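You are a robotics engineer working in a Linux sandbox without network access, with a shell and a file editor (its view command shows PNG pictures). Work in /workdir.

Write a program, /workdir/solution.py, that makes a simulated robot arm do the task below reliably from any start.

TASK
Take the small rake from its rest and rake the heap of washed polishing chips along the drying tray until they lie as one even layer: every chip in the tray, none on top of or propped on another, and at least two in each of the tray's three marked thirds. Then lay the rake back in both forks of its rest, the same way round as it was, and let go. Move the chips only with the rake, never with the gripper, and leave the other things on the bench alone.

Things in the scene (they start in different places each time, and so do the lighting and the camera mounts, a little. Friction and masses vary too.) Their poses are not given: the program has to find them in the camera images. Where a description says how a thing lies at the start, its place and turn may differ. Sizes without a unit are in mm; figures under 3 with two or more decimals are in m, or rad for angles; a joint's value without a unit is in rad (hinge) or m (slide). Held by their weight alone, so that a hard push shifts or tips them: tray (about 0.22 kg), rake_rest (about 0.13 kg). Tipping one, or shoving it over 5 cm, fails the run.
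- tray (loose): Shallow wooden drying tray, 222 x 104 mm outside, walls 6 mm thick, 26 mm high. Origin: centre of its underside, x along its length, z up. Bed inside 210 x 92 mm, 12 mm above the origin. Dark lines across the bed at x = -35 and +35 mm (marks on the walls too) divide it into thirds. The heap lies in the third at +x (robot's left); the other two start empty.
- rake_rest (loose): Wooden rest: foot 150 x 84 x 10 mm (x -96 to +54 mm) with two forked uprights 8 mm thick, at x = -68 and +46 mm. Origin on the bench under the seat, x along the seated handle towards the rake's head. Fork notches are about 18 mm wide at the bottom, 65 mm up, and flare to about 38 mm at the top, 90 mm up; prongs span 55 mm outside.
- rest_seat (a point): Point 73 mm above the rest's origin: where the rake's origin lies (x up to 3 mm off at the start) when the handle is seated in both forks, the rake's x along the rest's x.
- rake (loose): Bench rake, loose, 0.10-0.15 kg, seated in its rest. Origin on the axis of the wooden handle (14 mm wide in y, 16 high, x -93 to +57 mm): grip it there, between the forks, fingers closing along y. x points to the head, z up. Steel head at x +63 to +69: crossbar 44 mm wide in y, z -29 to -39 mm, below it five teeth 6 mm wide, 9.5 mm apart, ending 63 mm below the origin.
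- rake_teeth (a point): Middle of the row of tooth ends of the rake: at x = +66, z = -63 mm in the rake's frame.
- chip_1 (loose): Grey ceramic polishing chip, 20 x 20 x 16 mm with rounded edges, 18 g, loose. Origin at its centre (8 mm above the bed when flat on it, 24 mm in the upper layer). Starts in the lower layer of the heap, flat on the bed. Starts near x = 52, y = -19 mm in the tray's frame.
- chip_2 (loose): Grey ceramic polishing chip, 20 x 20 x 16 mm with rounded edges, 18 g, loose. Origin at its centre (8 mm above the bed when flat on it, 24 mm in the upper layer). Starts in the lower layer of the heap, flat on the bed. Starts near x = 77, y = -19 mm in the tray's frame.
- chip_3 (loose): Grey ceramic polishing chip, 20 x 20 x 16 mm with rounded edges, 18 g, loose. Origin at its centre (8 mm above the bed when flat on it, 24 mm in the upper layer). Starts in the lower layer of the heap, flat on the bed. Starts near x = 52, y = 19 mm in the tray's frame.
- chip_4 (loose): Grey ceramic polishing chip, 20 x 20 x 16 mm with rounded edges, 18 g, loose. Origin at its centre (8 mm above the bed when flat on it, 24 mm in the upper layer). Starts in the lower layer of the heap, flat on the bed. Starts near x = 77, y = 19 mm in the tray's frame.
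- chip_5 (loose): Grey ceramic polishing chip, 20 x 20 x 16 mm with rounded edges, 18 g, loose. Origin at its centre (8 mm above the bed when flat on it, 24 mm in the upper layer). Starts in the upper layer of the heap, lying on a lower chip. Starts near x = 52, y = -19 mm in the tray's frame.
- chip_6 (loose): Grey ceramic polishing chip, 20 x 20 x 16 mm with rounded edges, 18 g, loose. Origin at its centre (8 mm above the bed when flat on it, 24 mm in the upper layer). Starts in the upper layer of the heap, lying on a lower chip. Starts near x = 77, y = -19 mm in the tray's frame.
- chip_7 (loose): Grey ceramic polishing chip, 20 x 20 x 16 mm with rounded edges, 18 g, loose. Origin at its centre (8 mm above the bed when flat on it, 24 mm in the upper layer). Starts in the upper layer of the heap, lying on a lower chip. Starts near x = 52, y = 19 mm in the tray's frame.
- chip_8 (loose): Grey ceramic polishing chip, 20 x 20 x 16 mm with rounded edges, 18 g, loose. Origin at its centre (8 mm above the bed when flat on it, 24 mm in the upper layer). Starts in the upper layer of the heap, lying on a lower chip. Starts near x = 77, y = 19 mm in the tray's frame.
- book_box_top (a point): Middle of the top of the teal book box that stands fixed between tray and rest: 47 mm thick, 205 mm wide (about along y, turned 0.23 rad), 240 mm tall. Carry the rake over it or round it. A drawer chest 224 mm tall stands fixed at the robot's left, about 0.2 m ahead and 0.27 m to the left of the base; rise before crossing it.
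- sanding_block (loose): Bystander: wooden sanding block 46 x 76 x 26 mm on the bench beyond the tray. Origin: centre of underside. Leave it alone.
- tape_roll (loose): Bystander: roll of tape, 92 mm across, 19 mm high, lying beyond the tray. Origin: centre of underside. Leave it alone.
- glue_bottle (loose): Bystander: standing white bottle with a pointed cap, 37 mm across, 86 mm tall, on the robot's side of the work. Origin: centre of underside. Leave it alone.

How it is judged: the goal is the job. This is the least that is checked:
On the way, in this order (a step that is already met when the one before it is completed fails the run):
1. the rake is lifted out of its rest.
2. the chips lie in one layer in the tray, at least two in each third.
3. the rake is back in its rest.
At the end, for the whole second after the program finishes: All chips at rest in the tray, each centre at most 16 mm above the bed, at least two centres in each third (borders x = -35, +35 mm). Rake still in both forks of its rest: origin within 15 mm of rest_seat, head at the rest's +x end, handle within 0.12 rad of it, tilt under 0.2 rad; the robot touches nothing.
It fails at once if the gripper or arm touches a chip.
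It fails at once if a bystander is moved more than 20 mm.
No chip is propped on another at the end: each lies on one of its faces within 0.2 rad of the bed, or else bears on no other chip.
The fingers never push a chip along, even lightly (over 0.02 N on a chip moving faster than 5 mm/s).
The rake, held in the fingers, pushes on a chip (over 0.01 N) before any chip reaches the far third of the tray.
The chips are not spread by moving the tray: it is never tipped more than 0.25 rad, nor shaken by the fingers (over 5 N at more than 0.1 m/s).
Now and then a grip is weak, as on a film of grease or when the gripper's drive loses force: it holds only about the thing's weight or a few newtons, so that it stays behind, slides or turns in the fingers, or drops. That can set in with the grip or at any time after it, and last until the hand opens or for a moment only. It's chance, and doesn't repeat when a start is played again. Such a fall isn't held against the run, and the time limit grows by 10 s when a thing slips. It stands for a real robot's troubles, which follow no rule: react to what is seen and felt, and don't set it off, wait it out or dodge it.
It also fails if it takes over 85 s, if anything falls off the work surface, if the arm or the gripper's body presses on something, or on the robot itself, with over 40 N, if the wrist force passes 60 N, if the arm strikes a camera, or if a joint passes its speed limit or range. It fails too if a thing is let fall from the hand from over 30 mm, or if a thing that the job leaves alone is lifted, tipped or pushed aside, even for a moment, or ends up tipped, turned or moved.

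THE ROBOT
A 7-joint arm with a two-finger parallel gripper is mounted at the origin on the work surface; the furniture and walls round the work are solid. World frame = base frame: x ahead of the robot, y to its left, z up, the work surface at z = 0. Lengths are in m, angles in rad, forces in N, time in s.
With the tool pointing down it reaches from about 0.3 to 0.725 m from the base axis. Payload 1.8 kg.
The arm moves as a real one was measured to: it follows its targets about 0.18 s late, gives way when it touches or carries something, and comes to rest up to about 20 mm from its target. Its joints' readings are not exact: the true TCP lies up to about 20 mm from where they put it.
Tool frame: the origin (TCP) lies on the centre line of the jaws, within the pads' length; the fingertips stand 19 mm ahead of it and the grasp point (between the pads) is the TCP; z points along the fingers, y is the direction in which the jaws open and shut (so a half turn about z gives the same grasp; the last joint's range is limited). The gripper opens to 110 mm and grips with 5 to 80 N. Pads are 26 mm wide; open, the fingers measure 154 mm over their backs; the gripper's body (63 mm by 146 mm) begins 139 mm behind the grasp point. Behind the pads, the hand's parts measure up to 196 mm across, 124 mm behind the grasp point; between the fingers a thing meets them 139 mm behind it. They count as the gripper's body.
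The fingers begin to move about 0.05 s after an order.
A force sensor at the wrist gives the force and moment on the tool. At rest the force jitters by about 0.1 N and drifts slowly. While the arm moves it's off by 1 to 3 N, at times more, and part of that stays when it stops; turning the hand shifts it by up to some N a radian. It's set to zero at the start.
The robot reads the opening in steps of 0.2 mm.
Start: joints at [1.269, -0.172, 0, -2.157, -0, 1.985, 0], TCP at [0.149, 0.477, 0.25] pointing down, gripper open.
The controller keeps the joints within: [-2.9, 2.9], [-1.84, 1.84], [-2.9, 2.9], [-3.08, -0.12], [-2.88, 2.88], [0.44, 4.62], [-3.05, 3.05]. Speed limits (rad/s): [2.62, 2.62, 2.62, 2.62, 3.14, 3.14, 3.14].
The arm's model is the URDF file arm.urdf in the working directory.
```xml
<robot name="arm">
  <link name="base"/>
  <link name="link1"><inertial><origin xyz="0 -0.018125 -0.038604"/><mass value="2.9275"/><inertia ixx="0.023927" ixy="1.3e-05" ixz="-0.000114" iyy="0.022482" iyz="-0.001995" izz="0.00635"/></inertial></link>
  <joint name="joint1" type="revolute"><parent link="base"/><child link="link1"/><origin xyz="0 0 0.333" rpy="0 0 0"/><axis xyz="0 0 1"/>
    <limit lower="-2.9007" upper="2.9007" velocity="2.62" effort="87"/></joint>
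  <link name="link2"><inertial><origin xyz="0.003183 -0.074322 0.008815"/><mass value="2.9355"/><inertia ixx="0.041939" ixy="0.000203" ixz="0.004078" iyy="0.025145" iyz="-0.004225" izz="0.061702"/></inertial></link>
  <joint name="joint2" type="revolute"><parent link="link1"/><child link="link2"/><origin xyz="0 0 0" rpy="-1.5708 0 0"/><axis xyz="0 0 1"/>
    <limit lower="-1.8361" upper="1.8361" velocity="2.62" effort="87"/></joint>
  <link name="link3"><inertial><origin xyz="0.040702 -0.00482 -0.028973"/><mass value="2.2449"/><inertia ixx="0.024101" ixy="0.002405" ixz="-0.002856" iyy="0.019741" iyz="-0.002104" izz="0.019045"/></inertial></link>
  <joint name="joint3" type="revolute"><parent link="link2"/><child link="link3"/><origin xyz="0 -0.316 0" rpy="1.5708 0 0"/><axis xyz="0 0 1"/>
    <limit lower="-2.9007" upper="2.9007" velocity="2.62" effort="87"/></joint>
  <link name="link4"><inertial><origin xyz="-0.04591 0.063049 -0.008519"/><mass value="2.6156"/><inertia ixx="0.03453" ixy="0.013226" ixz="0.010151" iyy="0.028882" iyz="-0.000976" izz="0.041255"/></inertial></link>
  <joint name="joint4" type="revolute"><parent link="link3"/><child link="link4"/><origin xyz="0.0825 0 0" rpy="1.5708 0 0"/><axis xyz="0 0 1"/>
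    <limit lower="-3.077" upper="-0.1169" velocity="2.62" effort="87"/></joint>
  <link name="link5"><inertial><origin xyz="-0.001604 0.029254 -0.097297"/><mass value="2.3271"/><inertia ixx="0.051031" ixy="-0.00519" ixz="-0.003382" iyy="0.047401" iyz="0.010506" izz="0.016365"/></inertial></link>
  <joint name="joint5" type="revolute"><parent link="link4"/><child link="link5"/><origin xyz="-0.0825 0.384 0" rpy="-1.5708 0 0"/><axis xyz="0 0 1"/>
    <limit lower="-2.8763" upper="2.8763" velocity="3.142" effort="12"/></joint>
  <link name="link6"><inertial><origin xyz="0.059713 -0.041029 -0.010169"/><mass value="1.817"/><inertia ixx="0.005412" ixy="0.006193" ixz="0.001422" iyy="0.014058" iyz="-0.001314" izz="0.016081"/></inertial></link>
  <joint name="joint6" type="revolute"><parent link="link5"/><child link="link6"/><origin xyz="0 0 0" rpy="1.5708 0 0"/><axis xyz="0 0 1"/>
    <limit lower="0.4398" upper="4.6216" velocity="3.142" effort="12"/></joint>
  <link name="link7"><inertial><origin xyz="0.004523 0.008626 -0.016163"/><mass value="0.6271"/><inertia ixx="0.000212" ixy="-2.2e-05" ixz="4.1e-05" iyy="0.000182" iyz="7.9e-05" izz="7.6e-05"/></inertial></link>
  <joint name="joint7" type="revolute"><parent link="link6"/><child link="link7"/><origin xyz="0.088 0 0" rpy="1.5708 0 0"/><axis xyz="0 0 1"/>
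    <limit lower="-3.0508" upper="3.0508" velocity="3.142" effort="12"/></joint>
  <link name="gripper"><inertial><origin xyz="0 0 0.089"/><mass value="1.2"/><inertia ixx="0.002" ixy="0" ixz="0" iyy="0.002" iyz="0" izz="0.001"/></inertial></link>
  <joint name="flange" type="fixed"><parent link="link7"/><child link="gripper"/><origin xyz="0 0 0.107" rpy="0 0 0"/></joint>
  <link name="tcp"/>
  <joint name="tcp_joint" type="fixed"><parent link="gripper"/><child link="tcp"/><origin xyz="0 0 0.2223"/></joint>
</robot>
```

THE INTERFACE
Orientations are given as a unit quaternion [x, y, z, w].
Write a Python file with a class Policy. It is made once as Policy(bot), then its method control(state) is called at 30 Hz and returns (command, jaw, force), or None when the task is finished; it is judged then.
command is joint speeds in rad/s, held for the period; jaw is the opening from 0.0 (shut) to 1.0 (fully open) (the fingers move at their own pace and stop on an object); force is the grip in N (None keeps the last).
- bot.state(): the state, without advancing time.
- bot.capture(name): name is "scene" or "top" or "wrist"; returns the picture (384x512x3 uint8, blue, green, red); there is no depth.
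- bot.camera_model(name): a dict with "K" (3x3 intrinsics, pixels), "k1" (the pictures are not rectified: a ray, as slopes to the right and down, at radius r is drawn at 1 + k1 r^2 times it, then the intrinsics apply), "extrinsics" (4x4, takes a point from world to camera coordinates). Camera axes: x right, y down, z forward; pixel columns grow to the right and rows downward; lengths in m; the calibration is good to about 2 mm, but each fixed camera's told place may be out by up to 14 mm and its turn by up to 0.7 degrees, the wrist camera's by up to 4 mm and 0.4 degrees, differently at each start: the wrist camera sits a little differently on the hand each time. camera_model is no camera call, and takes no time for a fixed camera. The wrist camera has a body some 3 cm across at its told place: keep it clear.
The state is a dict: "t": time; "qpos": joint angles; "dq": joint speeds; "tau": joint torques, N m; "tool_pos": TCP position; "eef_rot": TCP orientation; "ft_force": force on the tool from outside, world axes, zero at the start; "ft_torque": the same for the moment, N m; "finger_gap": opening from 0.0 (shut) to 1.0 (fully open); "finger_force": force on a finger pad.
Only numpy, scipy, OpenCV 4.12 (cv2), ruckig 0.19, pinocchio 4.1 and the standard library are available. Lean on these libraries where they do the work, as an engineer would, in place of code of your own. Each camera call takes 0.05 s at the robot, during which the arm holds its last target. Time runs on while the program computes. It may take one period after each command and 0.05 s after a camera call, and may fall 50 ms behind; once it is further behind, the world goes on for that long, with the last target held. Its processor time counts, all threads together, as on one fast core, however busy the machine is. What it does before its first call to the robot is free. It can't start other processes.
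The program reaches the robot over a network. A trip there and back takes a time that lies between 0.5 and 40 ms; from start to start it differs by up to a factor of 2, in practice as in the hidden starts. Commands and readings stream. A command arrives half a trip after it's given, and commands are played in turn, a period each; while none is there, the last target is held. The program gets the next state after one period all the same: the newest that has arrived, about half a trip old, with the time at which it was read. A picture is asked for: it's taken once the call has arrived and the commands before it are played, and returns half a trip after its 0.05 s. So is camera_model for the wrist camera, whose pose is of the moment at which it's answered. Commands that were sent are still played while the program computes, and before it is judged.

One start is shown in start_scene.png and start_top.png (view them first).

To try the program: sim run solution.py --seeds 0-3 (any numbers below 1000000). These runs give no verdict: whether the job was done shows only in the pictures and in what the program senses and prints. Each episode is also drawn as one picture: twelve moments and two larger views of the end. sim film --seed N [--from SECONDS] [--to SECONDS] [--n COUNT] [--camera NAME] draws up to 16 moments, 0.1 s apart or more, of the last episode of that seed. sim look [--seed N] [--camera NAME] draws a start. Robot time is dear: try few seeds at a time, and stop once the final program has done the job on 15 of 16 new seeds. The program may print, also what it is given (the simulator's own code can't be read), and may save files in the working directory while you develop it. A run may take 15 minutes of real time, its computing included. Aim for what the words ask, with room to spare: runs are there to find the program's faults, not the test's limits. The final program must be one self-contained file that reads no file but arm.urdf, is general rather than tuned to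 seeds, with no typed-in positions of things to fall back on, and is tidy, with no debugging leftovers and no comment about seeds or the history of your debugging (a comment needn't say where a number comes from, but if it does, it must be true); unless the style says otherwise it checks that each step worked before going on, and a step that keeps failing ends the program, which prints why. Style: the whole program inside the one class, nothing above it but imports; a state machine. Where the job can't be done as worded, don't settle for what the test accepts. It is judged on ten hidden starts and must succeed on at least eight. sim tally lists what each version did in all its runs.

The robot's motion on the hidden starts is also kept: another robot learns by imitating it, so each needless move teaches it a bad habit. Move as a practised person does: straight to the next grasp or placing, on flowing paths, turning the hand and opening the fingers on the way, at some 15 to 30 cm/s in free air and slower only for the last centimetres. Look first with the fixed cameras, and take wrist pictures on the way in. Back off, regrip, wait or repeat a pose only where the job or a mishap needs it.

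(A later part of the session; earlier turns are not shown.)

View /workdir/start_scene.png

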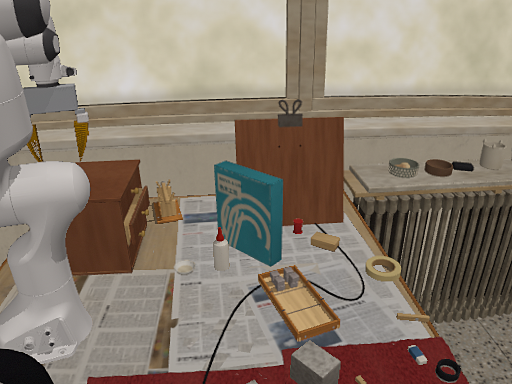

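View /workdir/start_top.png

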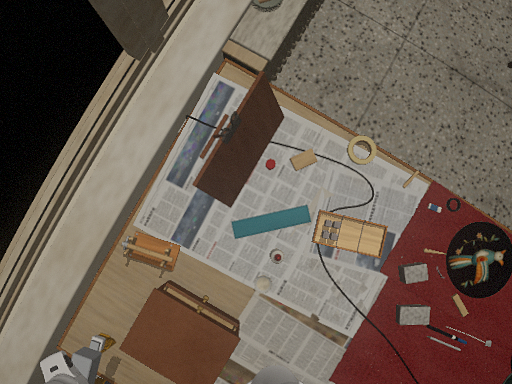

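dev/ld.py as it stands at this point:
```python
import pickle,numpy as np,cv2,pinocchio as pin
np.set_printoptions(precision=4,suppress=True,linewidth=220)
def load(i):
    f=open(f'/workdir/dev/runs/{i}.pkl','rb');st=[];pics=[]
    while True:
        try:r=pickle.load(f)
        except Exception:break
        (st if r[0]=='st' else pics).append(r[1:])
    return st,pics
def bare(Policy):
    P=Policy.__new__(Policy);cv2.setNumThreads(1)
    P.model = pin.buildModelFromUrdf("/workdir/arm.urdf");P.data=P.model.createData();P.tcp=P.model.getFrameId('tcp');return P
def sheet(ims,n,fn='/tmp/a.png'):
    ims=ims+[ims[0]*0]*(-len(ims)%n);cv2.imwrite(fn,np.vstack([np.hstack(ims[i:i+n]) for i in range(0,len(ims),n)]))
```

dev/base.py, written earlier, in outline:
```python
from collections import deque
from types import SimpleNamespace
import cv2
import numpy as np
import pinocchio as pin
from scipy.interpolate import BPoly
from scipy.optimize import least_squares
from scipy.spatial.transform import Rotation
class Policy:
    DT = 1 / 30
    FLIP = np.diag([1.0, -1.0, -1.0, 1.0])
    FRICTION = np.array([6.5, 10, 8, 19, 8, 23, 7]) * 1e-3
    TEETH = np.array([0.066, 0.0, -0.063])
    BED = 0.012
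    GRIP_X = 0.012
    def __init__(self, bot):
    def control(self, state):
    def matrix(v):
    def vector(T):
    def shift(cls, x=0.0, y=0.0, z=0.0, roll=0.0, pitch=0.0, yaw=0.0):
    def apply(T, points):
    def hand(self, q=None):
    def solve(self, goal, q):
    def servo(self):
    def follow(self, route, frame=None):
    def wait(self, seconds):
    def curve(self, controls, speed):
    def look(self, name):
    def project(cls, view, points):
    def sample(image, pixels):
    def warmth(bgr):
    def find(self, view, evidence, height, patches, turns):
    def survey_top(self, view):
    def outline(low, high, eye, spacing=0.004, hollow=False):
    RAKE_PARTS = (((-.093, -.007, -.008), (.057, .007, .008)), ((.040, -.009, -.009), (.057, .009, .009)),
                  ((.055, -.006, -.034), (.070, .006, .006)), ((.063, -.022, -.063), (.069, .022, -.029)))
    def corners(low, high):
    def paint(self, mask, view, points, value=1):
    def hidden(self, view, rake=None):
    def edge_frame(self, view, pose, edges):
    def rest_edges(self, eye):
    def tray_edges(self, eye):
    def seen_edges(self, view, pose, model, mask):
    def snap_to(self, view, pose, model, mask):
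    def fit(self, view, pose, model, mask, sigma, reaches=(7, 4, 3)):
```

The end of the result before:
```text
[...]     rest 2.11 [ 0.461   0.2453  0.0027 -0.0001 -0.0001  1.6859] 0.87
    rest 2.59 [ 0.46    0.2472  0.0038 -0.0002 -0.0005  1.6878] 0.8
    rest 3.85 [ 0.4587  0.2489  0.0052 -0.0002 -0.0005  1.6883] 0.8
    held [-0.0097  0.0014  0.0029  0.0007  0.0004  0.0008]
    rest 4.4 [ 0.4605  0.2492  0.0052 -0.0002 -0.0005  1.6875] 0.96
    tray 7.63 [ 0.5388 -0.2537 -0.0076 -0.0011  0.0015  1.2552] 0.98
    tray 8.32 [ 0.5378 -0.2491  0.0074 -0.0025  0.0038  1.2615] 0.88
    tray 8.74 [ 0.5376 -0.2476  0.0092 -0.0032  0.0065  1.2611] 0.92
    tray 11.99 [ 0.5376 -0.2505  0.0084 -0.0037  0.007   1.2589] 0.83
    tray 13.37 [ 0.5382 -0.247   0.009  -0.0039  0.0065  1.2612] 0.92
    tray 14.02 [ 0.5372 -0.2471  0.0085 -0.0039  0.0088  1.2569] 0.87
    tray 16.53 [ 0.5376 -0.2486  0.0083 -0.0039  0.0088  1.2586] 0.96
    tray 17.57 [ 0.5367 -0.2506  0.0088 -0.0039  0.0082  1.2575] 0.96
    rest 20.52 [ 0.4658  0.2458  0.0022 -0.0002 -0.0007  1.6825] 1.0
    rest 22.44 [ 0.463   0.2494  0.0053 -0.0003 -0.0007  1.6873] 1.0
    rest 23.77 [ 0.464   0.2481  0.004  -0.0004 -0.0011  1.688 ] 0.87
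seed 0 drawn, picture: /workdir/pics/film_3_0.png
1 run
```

```bash
cd /workdir; cat > dev/a3.py <<'E'
import sys;sys.path.insert(0,'dev')
from ld import *; from base import Policy
P=bare(Policy);st,pics=load(int(sys.argv[1]))
for s,qe,qs,c,ph in st[::5]:
    h=P.hand(s['qpos']);print('%.2f'%s['t'],h[:3,3].round(3),((h-P.hand(qe))[:3,3]*1e3).round(1),((s['qpos']-qe)*1e3).round(0),s['ft_force'].round(1),(h[:3,:3].T@s['ft_torque']).round(3),round(s['finger_gap'],3),round(s['finger_force'],1))
sheet([p[1].image for p in pics if p[1].name=='wrist'][1:17],4)
E
python dev/a3.py 0; sim film --seed 0 --from 8.8 --to 16.5 --n 16 --camera wrist
```

View /tmp/a.png

View /workdir/pics/film_3_0.png

```text
0.00 [0.148 0.477 0.248] [0. 0. 0.] [0. 0. 0. 0. 0. 0. 0.] [0. 0. 0.] [-0.004  0.003 -0.006] 0.999 0.0
0.33 [0.148 0.477 0.248] [-0.1  0.  -0.1] [ 0.  0. -0. -0.  0.  0.  0.] [-0.3  0.1  0.1] [ 0.026 -0.013 -0.004] 0.708 0.0
0.49 [0.153 0.477 0.253] [0.2 3.6 0.7] [ 2.  4. -0.  5.  0.  6.  6.] [-1.1  1.2 -0.9] [ 0.185 -0.073 -0.012] 0.411 0.0
0.66 [0.173 0.464 0.271] [-0.   4.1  0.8] [ 3.  9. -0. 10.  0.  1.  6.] [-1.6  1.4 -0.3] [ 0.15  -0.059 -0.012] 0.4 0.0
0.82 [0.207 0.44  0.293] [3.5 1.2 3.6] [-3.  0. -4.  8.  1. -1.  2.] [-0.9 -0.1  0.7] [-0.041  0.006  0.002] 0.4 0.0
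0.99 [0.239 0.416 0.307] [ 3.1 -1.1  4.8] [-3. -9. -5.  1.  1.  0. -1.] [-0.1  0.2  0.1] [-0.042  0.082  0.016] 0.4 0.0
1.16 [0.268 0.394 0.312] [-1.6  0.5  1.6] [ 7. -7. -5. -4.  1.  3.  3.] [-0.5  0.7  0.7] [ 0.062 -0.005  0.004] 0.4 0.0
1.32 [0.301 0.37  0.31 ] [-3.  -0.7 -3.9] [  8.  -4.  -5. -13.   1.   6.   3.] [-1.8  0.5 -0.9] [0.031 0.034 0.005] 0.4 0.0
1.49 [0.341 0.348 0.313] [3.2 1.2 0.6] [ 1. -1. -5. -3.  1. 12. -1.] [0.2 0.7 0.7] [-0.072  0.038 -0.015] 0.4 0.0
1.66 [0.374 0.325 0.308] [2.6 1.1 4.6] [ 2. -5. -5.  4.  1.  3. -0.] [-0.2  0.1  2. ] [-0.063  0.057  0.002] 0.4 0.0
1.82 [0.397 0.3   0.28 ] [-5.5 -3.  -7. ] [  6.   1.  -5. -12.   1.  -5.   2.] [-1.1 -0.   0.3] [0.045 0.111 0.004] 0.4 0.0
1.99 [0.425 0.283 0.247] [ -2.5  -2.2 -13. ] [  4.  14.  -5. -15.   0.  11.  -0.] [-0.1  0.2 -0.6] [-0.106  0.099  0.007] 0.4 0.0
2.21 [0.448 0.269 0.213] [ 0.2 -1.8 -2.9] [ 1.  9. -4.  5.  0. -6. -2.] [-1.4 -0.6  0.3] [-0.077  0.162  0.   ] 0.4 0.0
2.38 [0.45  0.267 0.183] [-3.1 -0.1 -3.8] [ 4.  4. -1. -3. -0. -2. -0.] [-1.7 -0.2 -0. ] [ 0.001  0.061 -0.001] 0.4 0.0
2.54 [0.45  0.265 0.153] [-6.1  1.6 -0.8] [  8.  -1.   1.  -1.  -0. -13.   7.] [-2.5  0.2 -0.7] [ 0.055  0.019 -0.004] 0.4 0.0
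2.76 [0.456 0.259 0.134] [-2.  -1.3 -4.3] [-1.  8.  1. -0. -0. -2. -1.] [-0.4  0.5 -0.5] [-0.019  0.086 -0.003] 0.4 0.0
2.92 [0.458 0.258 0.123] [-1.4 -0.7 -0.4] [-0. -1.  1. -1. -0. -3. -1.] [-0.1 -0.3  0.3] [-0.033  0.079 -0.006] 0.4 0.0
3.09 [0.455 0.258 0.107] [-3.7 -0.2 -1.6] [ 0. -2.  3. -6. -0. -2.  1.] [-1.   0.8  0.1] [0.029 0.077 0.006] 0.4 0.0
3.26 [0.455 0.259 0.093] [-3.5  0.4 -3.4] [-2.  4.  5. -4. -0.  0. -0.] [-0.9  0.2 -0.2] [0.018 0.05  0.009] 0.4 0.0
3.42 [0.457 0.26  0.085] [-1.9  1.  -2.2] [-2.  4.  5.  1. -0. -1. -1.] [-1.4  0.   0. ] [-0.003  0.066  0.002] 0.4 0.0
3.59 [0.457 0.26  0.08 ] [-1.7  0.6 -0.5] [-2.  0.  4. -0. -0. -3. -1.] [-1.4  0.6 -0.1] [0.013 0.043 0.012] 0.4 0.0
3.76 [0.457 0.258 0.075] [-1.5 -1.2 -1.5] [-2.  1.  1. -2. -0. -2. -1.] [-1.1 -0.1 -0.5] [0.014 0.086 0.019] 0.4 0.0
3.98 [0.459 0.259 0.075] [-0.  -0.5 -1.6] [-2.  2.  1. -2. -0.  4. -1.] [-1.2  0.1  0. ] [0.012 0.081 0.011] 0.22 0.0
4.15 [0.459 0.259 0.075] [ 0.1 -0.4 -1.6] [-2.  2.  1. -2. -0.  5. -1.] [-1.2  0.1 -1.1] [0.029 0.09  0.014] 0.105 50.0
4.32 [0.459 0.259 0.075] [ 0.2 -0.4 -1.6] [-2.  2.  1. -2. -0.  5. -1.] [-1.1  0.2 -1.3] [0.013 0.092 0.003] 0.105 50.0
4.53 [0.46  0.259 0.076] [ 1.2  0.2 -0.7] [-2.  2.  1.  0. -0.  5. -1.] [-1.2  0.3 -1.2] [ 0.055  0.067 -0.026] 0.105 50.0
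4.70 [0.464 0.261 0.081] [5.1 2.3 2.8] [-2.  2.  1.  9. -0.  3. -1.] [-1.7 -0.5 -1.7] [ 0.139  0.109 -0.003] 0.105 50.0
4.87 [0.468 0.264 0.096] [9.1 4.  7. ] [-3.  3.  1. 21. -0. -2. -2.] [-0.5 -0.  -1.1] [-0.025  0.062  0.01 ] 0.105 50.0
5.03 [0.465 0.262 0.111] [5.5 1.2 3.5] [-4.  3.  1. 13. -0. -2. -3.] [-0.9 -0.2 -2.6] [0.042 0.085 0.005] 0.105 50.0
5.20 [0.462 0.261 0.14 ] [ 2.8 -0.2 -1.4] [-4.  8.  1.  6. -0.  2. -3.] [-1.2 -1.  -3.8] [ 0.052  0.091 -0.009] 0.105 50.0
5.37 [0.463 0.261 0.191] [3.6 1.  3.7] [-2.  1. -0. 10. -0. -2. -2.] [-1.4  0.7 -1.2] [-0.008 -0.004 -0.003] 0.105 50.0
5.53 [0.463 0.254 0.243] [ 1.8 -1.3  9.3] [ -1. -15.  -3.   5.  -0.  -7.   2.] [-0.9  0.1  0.3] [0.048 0.042 0.014] 0.105 50.0
5.75 [0.464 0.238 0.292] [-0.8 -1.9  5.7] [  0. -17.  -3.  -7.  -0.   1.   4.] [-1.2 -0.  -0.2] [ 0.016  0.01  -0.016] 0.105 50.0
5.92 [0.469 0.22  0.317] [-0.8  0.3  1.6] [ 4. -6. -3. -3. -0.  0.  4.] [-0.8  0.7 -0.7] [ 0.06  -0.043  0.   ] 0.105 50.0
6.08 [0.478 0.186 0.342] [0.8 0.9 1.7] [ 4.  0. -3.  4. -0. -1.  2.] [-0.8  2.  -1.2] [-0.012 -0.034 -0.006] 0.105 50.0
6.25 [0.486 0.141 0.36 ] [ 0.7 -1.6  4.3] [-1. -5. -3.  4. -0. -3. -2.] [-1.6 -0.3 -0.1] [-0.007  0.121  0.002] 0.105 50.0
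6.42 [0.492 0.096 0.367] [-1.2 -1.   3.1] [ 1. -8. -3. -2. -0. -2. -2.] [-2.3  0.3 -0.9] [0.042 0.134 0.   ] 0.105 50.0
6.58 [0.497 0.053 0.364] [-3.3  1.5 -3.5] [  6.  -5.  -3. -13.  -0.   2.   1.] [-1.6 -0.1 -1.5] [ 0.01   0.061 -0.009] 0.105 50.0
6.75 [0.504 0.006 0.363] [-2.6  1.1 -5.5] [  5.  -2.  -3. -14.  -0.   5.  -0.] [-0.5 -0.1 -1.7] [-0.022  0.11  -0.01 ] 0.105 50.0
6.92 [ 0.514 -0.042  0.368] [ 2.2 -0.9  2.4] [ 1. -4. -3. -1. -0.  8. -2.] [-1.2  0.1  0.6] [-0.075  0.15  -0.011] 0.105 50.0
7.08 [ 0.518 -0.087  0.364] [ 1.3 -0.1  4.5] [ 3. -8. -3. -1. -0.  5. -1.] [-0.3  0.3  0.5] [ 0.02   0.134 -0.011] 0.105 50.0
7.25 [ 0.518 -0.129  0.343] [-2.4  1.7 -3. ] [ 5. -2. -3. -8. -0. -1.  0.] [-0.7  0.4 -0.6] [-0.025  0.174  0.002] 0.105 50.0
7.42 [ 0.519 -0.168  0.308] [ -2.6   0.1 -12.5] [ 1. 15. -3. -9. -0.  3. -2.] [-1.  -0.7 -0.8] [-0.116  0.292 -0.011] 0.105 50.0
7.58 [ 0.524 -0.192  0.273] [1.1 0.8 5.4] [  5.  12.  -3.  31.  -0. -31.  -1.] [ 1.1 -1.4 -1.2] [-0.192  0.343 -0.02 ] 0.105 50.0
7.80 [ 0.521 -0.193  0.225] [-1.4  3.2 -4.7] [ 4.  9.  1.  3. -0. -8.  0.] [ 0.   0.8 -0.8] [-0.024  0.133  0.016] 0.105 50.0
7.97 [ 0.521 -0.193  0.191] [-2.5  4.9 -6.2] [ 4.  4.  2. -9. -0.  2.  1.] [-0.4  0.6 -1.8] [-0.032  0.068 -0.006] 0.105 50.0
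8.13 [ 0.522 -0.197  0.169] [-3.5  2.3 -5.2] [-1.  3.  2. -7. -0. -0.  3.] [-0.6 -0.1 -1.6] [-0.018  0.144 -0.011] 0.105 50.0
8.36 [ 0.528 -0.202  0.147] [-1.9  0.4 -0.4] [-3. -2.  2. -3. -0. -3.  2.] [-0.1 -1.2 -0.9] [-0.102  0.156 -0.006] 0.105 50.0
8.53 [ 0.529 -0.203  0.131] [-2.5  1.5 -2.6] [-2.  1.  2. -4. -0. -2.  3.] [-0.2  0.7 -1.5] [-0.041  0.121  0.002] 0.105 50.0
8.69 [ 0.532 -0.204  0.117] [-2.1  0.9  0.6] [-2. -2.  2.  0. -0. -9.  2.] [-0.  -0.  -1.5] [-0.065  0.1   -0.003] 0.105 50.0
8.91 [ 0.532 -0.204  0.105] [-1.1  0.1 -2.1] [-3.  5.  2.  2. -0. -3. -2.] [-0.1 -0.3 -1.1] [-0.058  0.147  0.008] 0.105 50.0
9.07 [ 0.531 -0.204  0.1  ] [-1.2  0.4 -1. ] [-2.  1.  2. -0. -0. -3.  1.] [-0.2  0.3 -1.1] [-0.036  0.047  0.002] 0.105 50.0
9.24 [ 0.53  -0.212  0.099] [-0.4 -1.5  0.2] [-4. -1.  1. -1. -0.  1.  5.] [-0.2  0.6 -1.9] [0.013 0.062 0.007] 0.105 50.0
9.41 [ 0.532 -0.225  0.105] [ 5.1 -5.4  5.6] [-5. -2. -0.  9. -0.  4.  0.] [-0.1 -0.2 -0. ] [-0.048  0.109  0.   ] 0.105 50.0
9.57 [ 0.528 -0.233  0.105] [ 4.1 -3.8  6. ] [-3. -3. -0. 10. -0. -2.  2.] [ 0.1  0.2 -1. ] [ 0.007  0.099 -0.   ] 0.105 50.0
9.74 [ 0.521 -0.24   0.102] [ 0.3 -0.8  2.4] [-1. -1. -0.  6. -0. -8.  3.] [-0.1  0.3 -1.4] [ 0.001  0.072 -0.001] 0.105 50.0
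9.91 [ 0.516 -0.249  0.101] [-1.1 -0.9  1.5] [-2. -2. -0.  2. -0. -6.  1.] [-0.4  0.4 -1.4] [-0.017  0.128  0.015] 0.105 50.0
10.07 [ 0.515 -0.26   0.104] [ 0.5 -2.4  4. ] [-3. -6. -0.  2. -0. -2.  0.] [-0.7  0.8 -1.4] [ 0.122  0.147 -0.017] 0.105 50.0
10.24 [ 0.518 -0.268  0.104] [ 5.2 -4.1  7.7] [ -2. -10.  -0.   3.  -0.   8.   1.] [-0.4  0.2  0.2] [-0.069  0.16  -0.001] 0.105 50.0
10.41 [ 0.513 -0.272  0.094] [ 2.7 -1.9  3.5] [-0. -3. -0.  4. -0.  1.  2.] [-1.2 -0.4  4.7] [0.224 0.125 0.06 ] 0.105 50.0
10.57 [ 0.512 -0.28   0.094] [ 4.4 -1.8  7.3] [ 1. -9. -0.  6. -0. -1.  1.] [0.6 0.4 1.7] [-0.099 -0.13  -0.017] 0.105 50.0
10.74 [ 0.506 -0.29   0.091] [1.6 0.7 5.2] [  3. -11.  -0.  -3.  -0.  -1.   4.] [1.3 1.1 4.8] [-0.209 -0.843 -0.082] 0.105 50.0
10.91 [ 0.5   -0.303  0.091] [-0.2  0.7  4.3] [  1. -11.  -0.  -4.  -0.  -4.   2.] [ 0.6 -0.2  4.1] [ 0.055 -0.21   0.013] 0.105 50.0
11.07 [ 0.492 -0.317  0.086] [-3.3 -1.1 -0.2] [-4. -4. -0. -5. -0. -1. -3.] [-0.5 -0.4 -1.7] [-0.012  0.27  -0.007] 0.105 50.0
11.24 [ 0.488 -0.328  0.08 ] [-3.5  0.9 -5.9] [-2.  7. -0. -6. -0.  4. -0.] [-0.4  0.3 -2.1] [-0.011  0.152  0.016] 0.105 50.0
11.41 [ 0.491 -0.34   0.087] [ 2.5 -0.8 -1.6] [ 2.  6. -0.  3. -0.  7.  1.] [ 0.3 -0.9 -3. ] [-0.034  0.18  -0.003] 0.105 50.0
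11.57 [ 0.493 -0.347  0.105] [ 5.4 -4.8  4. ] [-1.  6. -0. 18. -0. -2.  0.] [ 0.1 -0.9 -0.9] [-0.064  0.283  0.003] 0.105 50.0
11.74 [ 0.491 -0.343  0.119] [ 3.  -2.   2.2] [ 0.  4. -0. 11. -0. -3. -2.] [ 0.1 -1.2 -1. ] [0.034 0.165 0.005] 0.105 50.0
11.91 [ 0.492 -0.338  0.13 ] [3.2 1.5 1.4] [ 5. -1. -0.  2. -0.  2. -4.] [ 0.8  0.5 -0.3] [-0.019  0.06  -0.007] 0.105 50.0
12.18 [ 0.489 -0.337  0.133] [1.  2.6 1.7] [ 5. -4. -0. -1. -0. -3. -5.] [-0.   0.  -1.5] [0.015 0.14  0.003] 0.105 50.0
12.34 [ 0.489 -0.336  0.133] [-0.   1.   1.9] [ 2. -4. -0. -0. -0. -4. -8.] [-0.4 -0.1 -1.3] [ 0.018  0.208 -0.   ] 0.105 50.0
12.51 [ 0.494 -0.33   0.133] [-2.  -2.3  1.6] [ -5.  -3.  -0.   0.  -0.  -3. -12.] [-0.9 -0.1 -1.5] [ 0.033  0.317 -0.013] 0.105 50.0
12.68 [ 0.507 -0.31   0.133] [0.1 1.3 0.9] [ 1. -3.  0. -1. -0. -2. -6.] [-0.4 -0.4 -1.2] [-0.041  0.155  0.005] 0.105 50.0
12.84 [ 0.518 -0.288  0.13 ] [ 0.5  5.7 -2.4] [ 7.  1.  2. -5. -0.  0. -0.] [-0.3  0.8 -0.9] [-0.07   0.039  0.006] 0.105 50.0
13.01 [ 0.526 -0.275  0.128] [-3.1  2.4 -5.4] [-1.  3.  2. -9. -0.  3. -4.] [-0.1 -0.5 -1.6] [-0.011  0.162  0.005] 0.105 50.0
13.18 [ 0.537 -0.262  0.132] [-2.6 -1.8 -2.3] [-6. -0.  2. -7. -0.  5. -7.] [-0.3 -0.4 -0.6] [-0.039  0.229  0.002] 0.105 50.0
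13.40 [ 0.554 -0.235  0.135] [-0.6  2.8 -0.1] [ 2. -4.  2. -6. -0.  1. -0.] [ 0.3  0.8 -1. ] [-0.042  0.042  0.008] 0.105 50.0
13.57 [ 0.561 -0.222  0.133] [-0.5  3.7 -2.4] [ 4. -0.  2. -7. -0.  4.  1.] [-0.2  0.8 -1.5] [-0.041  0.05  -0.009] 0.105 50.0
13.73 [ 0.568 -0.218  0.132] [ 0.1 -1.8 -0.5] [-4.  0.  2. -2. -0.  5. -4.] [ 1.3 -0.2  0.9] [-0.339  0.113  0.002] 0.105 50.0
13.90 [ 0.564 -0.212  0.119] [-5.7  0.9 -5.8] [-4.  5.  2. -5. -0. -6. -3.] [-1.1 -0.  -0.9] [ 0.032  0.114 -0.021] 0.105 50.0
14.12 [ 0.566 -0.21   0.102] [-3.2  2.2 -9.8] [-0. 14.  2. -4. -0.  5. -0.] [ 0.1  0.3 -1.7] [-0.093  0.09  -0.016] 0.105 50.0
14.28 [ 0.567 -0.211  0.1  ] [-2.   1.2 -4.6] [-0.  8.  1.  1. -0. -3. -0.] [ 0.1  0.8 -0.8] [-0.058  0.028  0.017] 0.105 50.0
14.45 [ 0.565 -0.218  0.099] [-2.7 -1.2 -1.8] [-1.  2. -2. -1. -0. -4.  7.] [-0.3  0.5 -1.6] [-0.003  0.104 -0.007] 0.105 50.0
14.62 [ 0.565 -0.228  0.099] [ 0.4 -3.3 -0.4] [-3.  1. -2. -1. -0.  7.  7.] [-0.4 -0.3 -1.8] [ 0.002  0.144 -0.   ] 0.105 50.0
14.78 [ 0.568 -0.238  0.104] [ 6.1 -3.4  4.5] [ 1. -1. -2.  7. -0.  9.  5.] [0.6 0.3 0.1] [-0.075  0.008 -0.02 ] 0.105 50.0
14.95 [ 0.56  -0.244  0.103] [1.3 0.5 2.9] [ 4. -2. -2.  5. -0. -7.  6.] [-0.4  0.5 -1.2] [ 0.063 -0.006  0.018] 0.105 50.0
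15.12 [ 0.553 -0.253  0.1  ] [-1.9  1.  -0.1] [ 2.  0. -2.  2. -0. -9.  4.] [-0.2  0.4 -1.2] [-0.018  0.097  0.005] 0.105 50.0
15.28 [ 0.551 -0.263  0.101] [-1.4  0.3  1.4] [ 2. -3. -2.  1. -0. -8.  2.] [-0.3  0.3 -1.5] [ 0.048  0.127 -0.004] 0.105 50.0
15.45 [ 0.555 -0.274  0.104] [ 6.  -2.   6.4] [ 4. -6. -2.  4. -0.  9.  3.] [0.8 0.1 0.2] [-0.143  0.156  0.01 ] 0.105 50.0
15.62 [ 0.551 -0.278  0.096] [3.4 0.1 3.3] [ 5. -3. -2.  3. -0.  2.  2.] [ 1.2 -0.  -0. ] [-0.028  0.134 -0.002] 0.105 50.0
15.78 [ 0.547 -0.283  0.087] [ 2.1  1.  -0.9] [ 5.  5. -2.  4. -0.  1.  1.] [-0.7  1.1  3.1] [ 0.492 -0.39   0.091] 0.105 50.0
15.95 [ 0.547 -0.292  0.092] [ 4.4 -0.7  2.7] [ 4.  1. -2.  8. -0.  2.  1.] [ 0.1  0.3 -1.7] [-0.044  0.156 -0.013] 0.105 50.0
16.12 [ 0.546 -0.295  0.102] [ 3.8 -1.6  1. ] [ 2.  5. -2. 10. -0.  1.  2.] [ 0.  -0.5 -1.4] [-0.005  0.248  0.003] 0.105 50.0
16.28 [ 0.547 -0.291  0.119] [4.3 1.6 1.3] [ 0.  3.  5.  8. -0. -0. -0.] [ 0.1 -0.2 -1.4] [-0.009  0.12   0.012] 0.105 50.0
16.45 [ 0.547 -0.289  0.134] [4.3 2.7 5.2] [-2. -6.  8.  4. -0. -2. -2.] [-0.3 -0.3  0. ] [-0.048  0.174 -0.007] 0.105 50.0
16.72 [ 0.541 -0.29   0.133] [-1.8  1.5  1.7] [-2. -5.  3. -2. -0. -7. -2.] [-0.5  0.5 -1.5] [-0.001  0.172  0.002] 0.105 50.0
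16.88 [ 0.54  -0.29   0.131] [-2.4  0.7 -1.7] [-3.  1.  2. -2. -0. -4. -3.] [ 0.6 -0.4 -1. ] [-0.146  0.19  -0.004] 0.105 50.0
17.05 [ 0.535 -0.285  0.134] [ -5.8  -0.2 -13.2] [-7. 21.  2.  0. -0. -3. -8.] [ 0.  -0.6 -2.5] [-0.031  0.226  0.002] 0.105 50.0
17.22 [ 0.535 -0.277  0.158] [ -2.3  -1.1 -11.5] [-5. 21.  2.  1. -0.  4. -6.] [ 0.  -0.4 -3.1] [-0.061  0.188  0.001] 0.105 50.0
17.38 [ 0.539 -0.269  0.199] [ 4.6 -1.2  8.7] [-0. -8.  2.  9. -0. -1. -2.] [ 0.4 -0.  -0.1] [-0.092  0.066 -0.01 ] 0.105 50.0
17.66 [ 0.527 -0.261  0.204] [-5.6  2.7  3.5] [ -1. -14.   1.  -8.  -0. -14.  -2.] [-0.8  1.1 -0.5] [-0.04   0.154 -0.005] 0.105 50.0
17.82 [ 0.524 -0.26   0.187] [ -8.9   4.4 -13.7] [ -1.  12.   1. -14.  -0.  -7.  -2.] [-0.3  0.3 -5. ] [-0.002  0.164 -0.005] 0.105 50.0
17.99 [ 0.539 -0.267  0.214] [ 6.  -3.2  0.4] [-2.  8.  1.  9. -0. 12. -2.] [ 0.4  0.3 -3. ] [-0.295  0.177 -0.023] 0.105 50.0
18.16 [ 0.535 -0.265  0.261] [ 2.  -3.1  9.9] [-4. -9.  1. 10. -0. -4. -4.] [-0.6 -0.9 -1.6] [-0.024  0.239  0.014] 0.105 50.0
18.32 [ 0.528 -0.251  0.301] [-3.8 -1.7  5.9] [ -6. -17.   1.  -8.  -0.  -2.  -5.] [-0.3 -0.9  0.4] [ 0.048  0.337 -0.003] 0.105 50.0
18.49 [ 0.53  -0.222  0.33 ] [ 0.  -1.2  0.8] [-3. -3.  1. -2. -0.  4. -2.] [ 0.6 -1.3  1.4] [-0.271  0.265 -0.014] 0.105 50.0
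18.66 [ 0.525 -0.176  0.341] [-2.4  2.8 -8.4] [  2.  14.   1.   1.  -0. -11.   3.] [ 0.1  0.1 -2.2] [-0.035  0.142  0.01 ] 0.105 50.0
18.82 [ 0.525 -0.133  0.354] [ 1.8  1.3 -6.3] [ 2. 18.  1.  8. -0. -4.  3.] [-0.   2.1 -1.1] [-0.157  0.136 -0.016] 0.105 50.0
18.99 [ 0.518 -0.088  0.365] [-1.   0.3 -0.6] [-1.  5.  1.  6. -0. -9.  1.] [-0.5 -0.8 -0.9] [-0.036  0.153  0.012] 0.105 50.0
19.16 [ 0.509 -0.041  0.368] [-3.8  0.7 -1.3] [-0. -3.  1. -4. -0. -8.  1.] [-2.  -0.2 -0.4] [ 0.023  0.117 -0.011] 0.105 50.0
19.32 [0.507 0.005 0.367] [ 0.1  0.6 -2.3] [ 0.  4.  1. -1. -0.  1.  1.] [-0.5 -0.6 -1.7] [-0.04   0.118  0.01 ] 0.105 50.0
19.49 [0.505 0.051 0.368] [ 4.6  0.2 -0.2] [-2.  7.  1.  5. -0.  9.  0.] [-0.  -0.1 -1. ] [-0.035  0.145 -0.001] 0.105 50.0
19.66 [0.493 0.096 0.364] [ 0.4 -0.1 -0.5] [-1.  1.  1. -0. -0.  1.  0.] [-1.6  0.9 -0.3] [ 0.026  0.115 -0.004] 0.105 50.0
19.82 [0.482 0.141 0.352] [-2.3 -0.4 -5.7] [ -0.  -2.   1. -15.  -0.   7.   1.] [-1.6 -0.2 -1.9] [0.034 0.102 0.018] 0.105 50.0
19.99 [0.475 0.185 0.339] [-1.3 -0.5 -5.2] [ -1.  -2.   1. -15.  -0.  10.   0.] [-0.4  0.2 -0.5] [-0.016  0.058 -0.002] 0.105 50.0
20.16 [0.468 0.223 0.319] [ 0.2  0.4 -0.3] [-1. -2.  1. -3. -0.  4.  1.] [-1.2 -0.4  0.7] [ 0.02  -0.037 -0.001] 0.105 50.0
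20.32 [0.462 0.248 0.281] [ 0.2  1.3 -0.8] [ 1.  1.  1. -1. -0.  4.  2.] [-1.   1.5 -0.6] [ 0.05  -0.084  0.001] 0.105 50.0
20.59 [0.458 0.255 0.206] [-0.9 -2.7 -7.4] [-5. 10.  1. -6. -0.  5. -3.] [-0.4  0.1 -4.4] [-0.038  0.072 -0.02 ] 0.105 50.0
20.76 [0.459 0.256 0.184] [-0.4 -2.5 -5.1] [-5.  6.  1. -6. -0.  6. -3.] [-1.7  0.  -1.9] [-0.018  0.088 -0.005] 0.105 50.0
20.93 [0.459 0.258 0.165] [-0.2 -1.2  3. ] [-3. -9.  1. -4. -0. -2. -2.] [-1.8 -0.3 -1.6] [ 0.025  0.063 -0.005] 0.105 50.0
21.09 [0.457 0.257 0.142] [-2.3 -2.1 -0.8] [-2. -5.  1. -8. -0.  0. -2.] [-0.6 -0.2 -1.4] [0.034 0.116 0.004] 0.105 50.0
21.26 [0.458 0.257 0.123] [-1.3 -1.5 -3.5] [-2.  3.  1. -6. -0.  5. -2.] [-0.4  0.  -1.4] [-0.006  0.081  0.008] 0.105 50.0
21.43 [0.459 0.258 0.111] [-0.1 -0.8 -0.4] [-2.  0.  1. -1. -0. -0. -1.] [-0.7  0.7 -1.3] [-0.032  0.072 -0.001] 0.105 50.0
21.59 [0.458 0.258 0.101] [-0.6 -1.1  0.4] [-2. -3.  1. -2. -0. -2. -1.] [-1.1  0.3 -1.5] [ 0.014  0.084 -0.009] 0.105 50.0
21.76 [0.458 0.257 0.093] [-0.9 -1.3 -0.6] [-2. -2.  1. -4. -0.  1. -1.] [-0.9  0.7 -1. ] [0.022 0.071 0.007] 0.105 50.0
21.93 [0.459 0.258 0.087] [-0.3 -0.8 -0. ] [-2. -1.  1. -2. -0. -0. -1.] [-0.9  0.4 -0.5] [ 0.032  0.079 -0.004] 0.105 50.0
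22.09 [0.459 0.258 0.081] [-0.1 -0.5  0.6] [-2. -2.  1. -1. -0. -1. -1.] [-1.1 -0.  -0.8] [ 0.027  0.084 -0.002] 0.105 50.0
22.26 [0.459 0.259 0.077] [-0.2 -0.1  0.9] [-1. -2.  1. -0. -0. -2.  0.] [-1.4  0.1  0.7] [ 0.08   0.291 -0.016] 0.105 50.0
22.48 [0.459 0.259 0.077] [-0.1 -0.1  1.6] [-1. -3.  1.  0. -0. -4.  1.] [-1.4  0.1  1. ] [ 0.166  0.3   -0.032] 0.105 50.0
22.64 [0.459 0.259 0.076] [0.4 0.2 1. ] [-1. -2.  1. -0. -0. -0.  1.] [-1.2  0.1  0. ] [0.021 0.05  0.014] 0.371 0.0
22.81 [0.459 0.259 0.076] [0.2 0.1 0.6] [-1. -1.  1. -0. -0.  0.  1.] [-1.1  0.2 -0.1] [ 0.033  0.057 -0.004] 0.398 0.0
22.98 [0.459 0.259 0.076] [0.2 0.1 0.5] [-1. -1.  1. -0. -0.  0.  1.] [-1.   0.3  0. ] [ 0.01   0.083 -0.004] 0.4 0.0
23.14 [0.463 0.261 0.08 ] [3.6 2.  1.8] [-1.  1.  1.  4. -0.  6.  1.] [-1.9  0.1 -1.4] [ 0.118  0.114 -0.001] 0.4 0.0
23.31 [0.47  0.265 0.101] [11.3  6.3  7.7] [-1.  5.  1. 24. -0.  3.  1.] [-0.9  0.7 -0.2] [-0.061  0.04   0.008] 0.4 0.0
23.48 [0.467 0.263 0.126] [7.7 4.4 8.1] [-1. -0.  1. 20. -0. -4.  1.] [-1.1 -0.3 -0.1] [0.061 0.072 0.002] 0.4 0.0
23.64 [0.464 0.262 0.147] [4.7 2.8 8.2] [ -1. -10.   1.   6.  -0.   1.   1.] [-1.7  0.3  0.6] [0.089 0.087 0.004] 0.4 0.0
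picture: /workdir/pics/part_0_0.png
```

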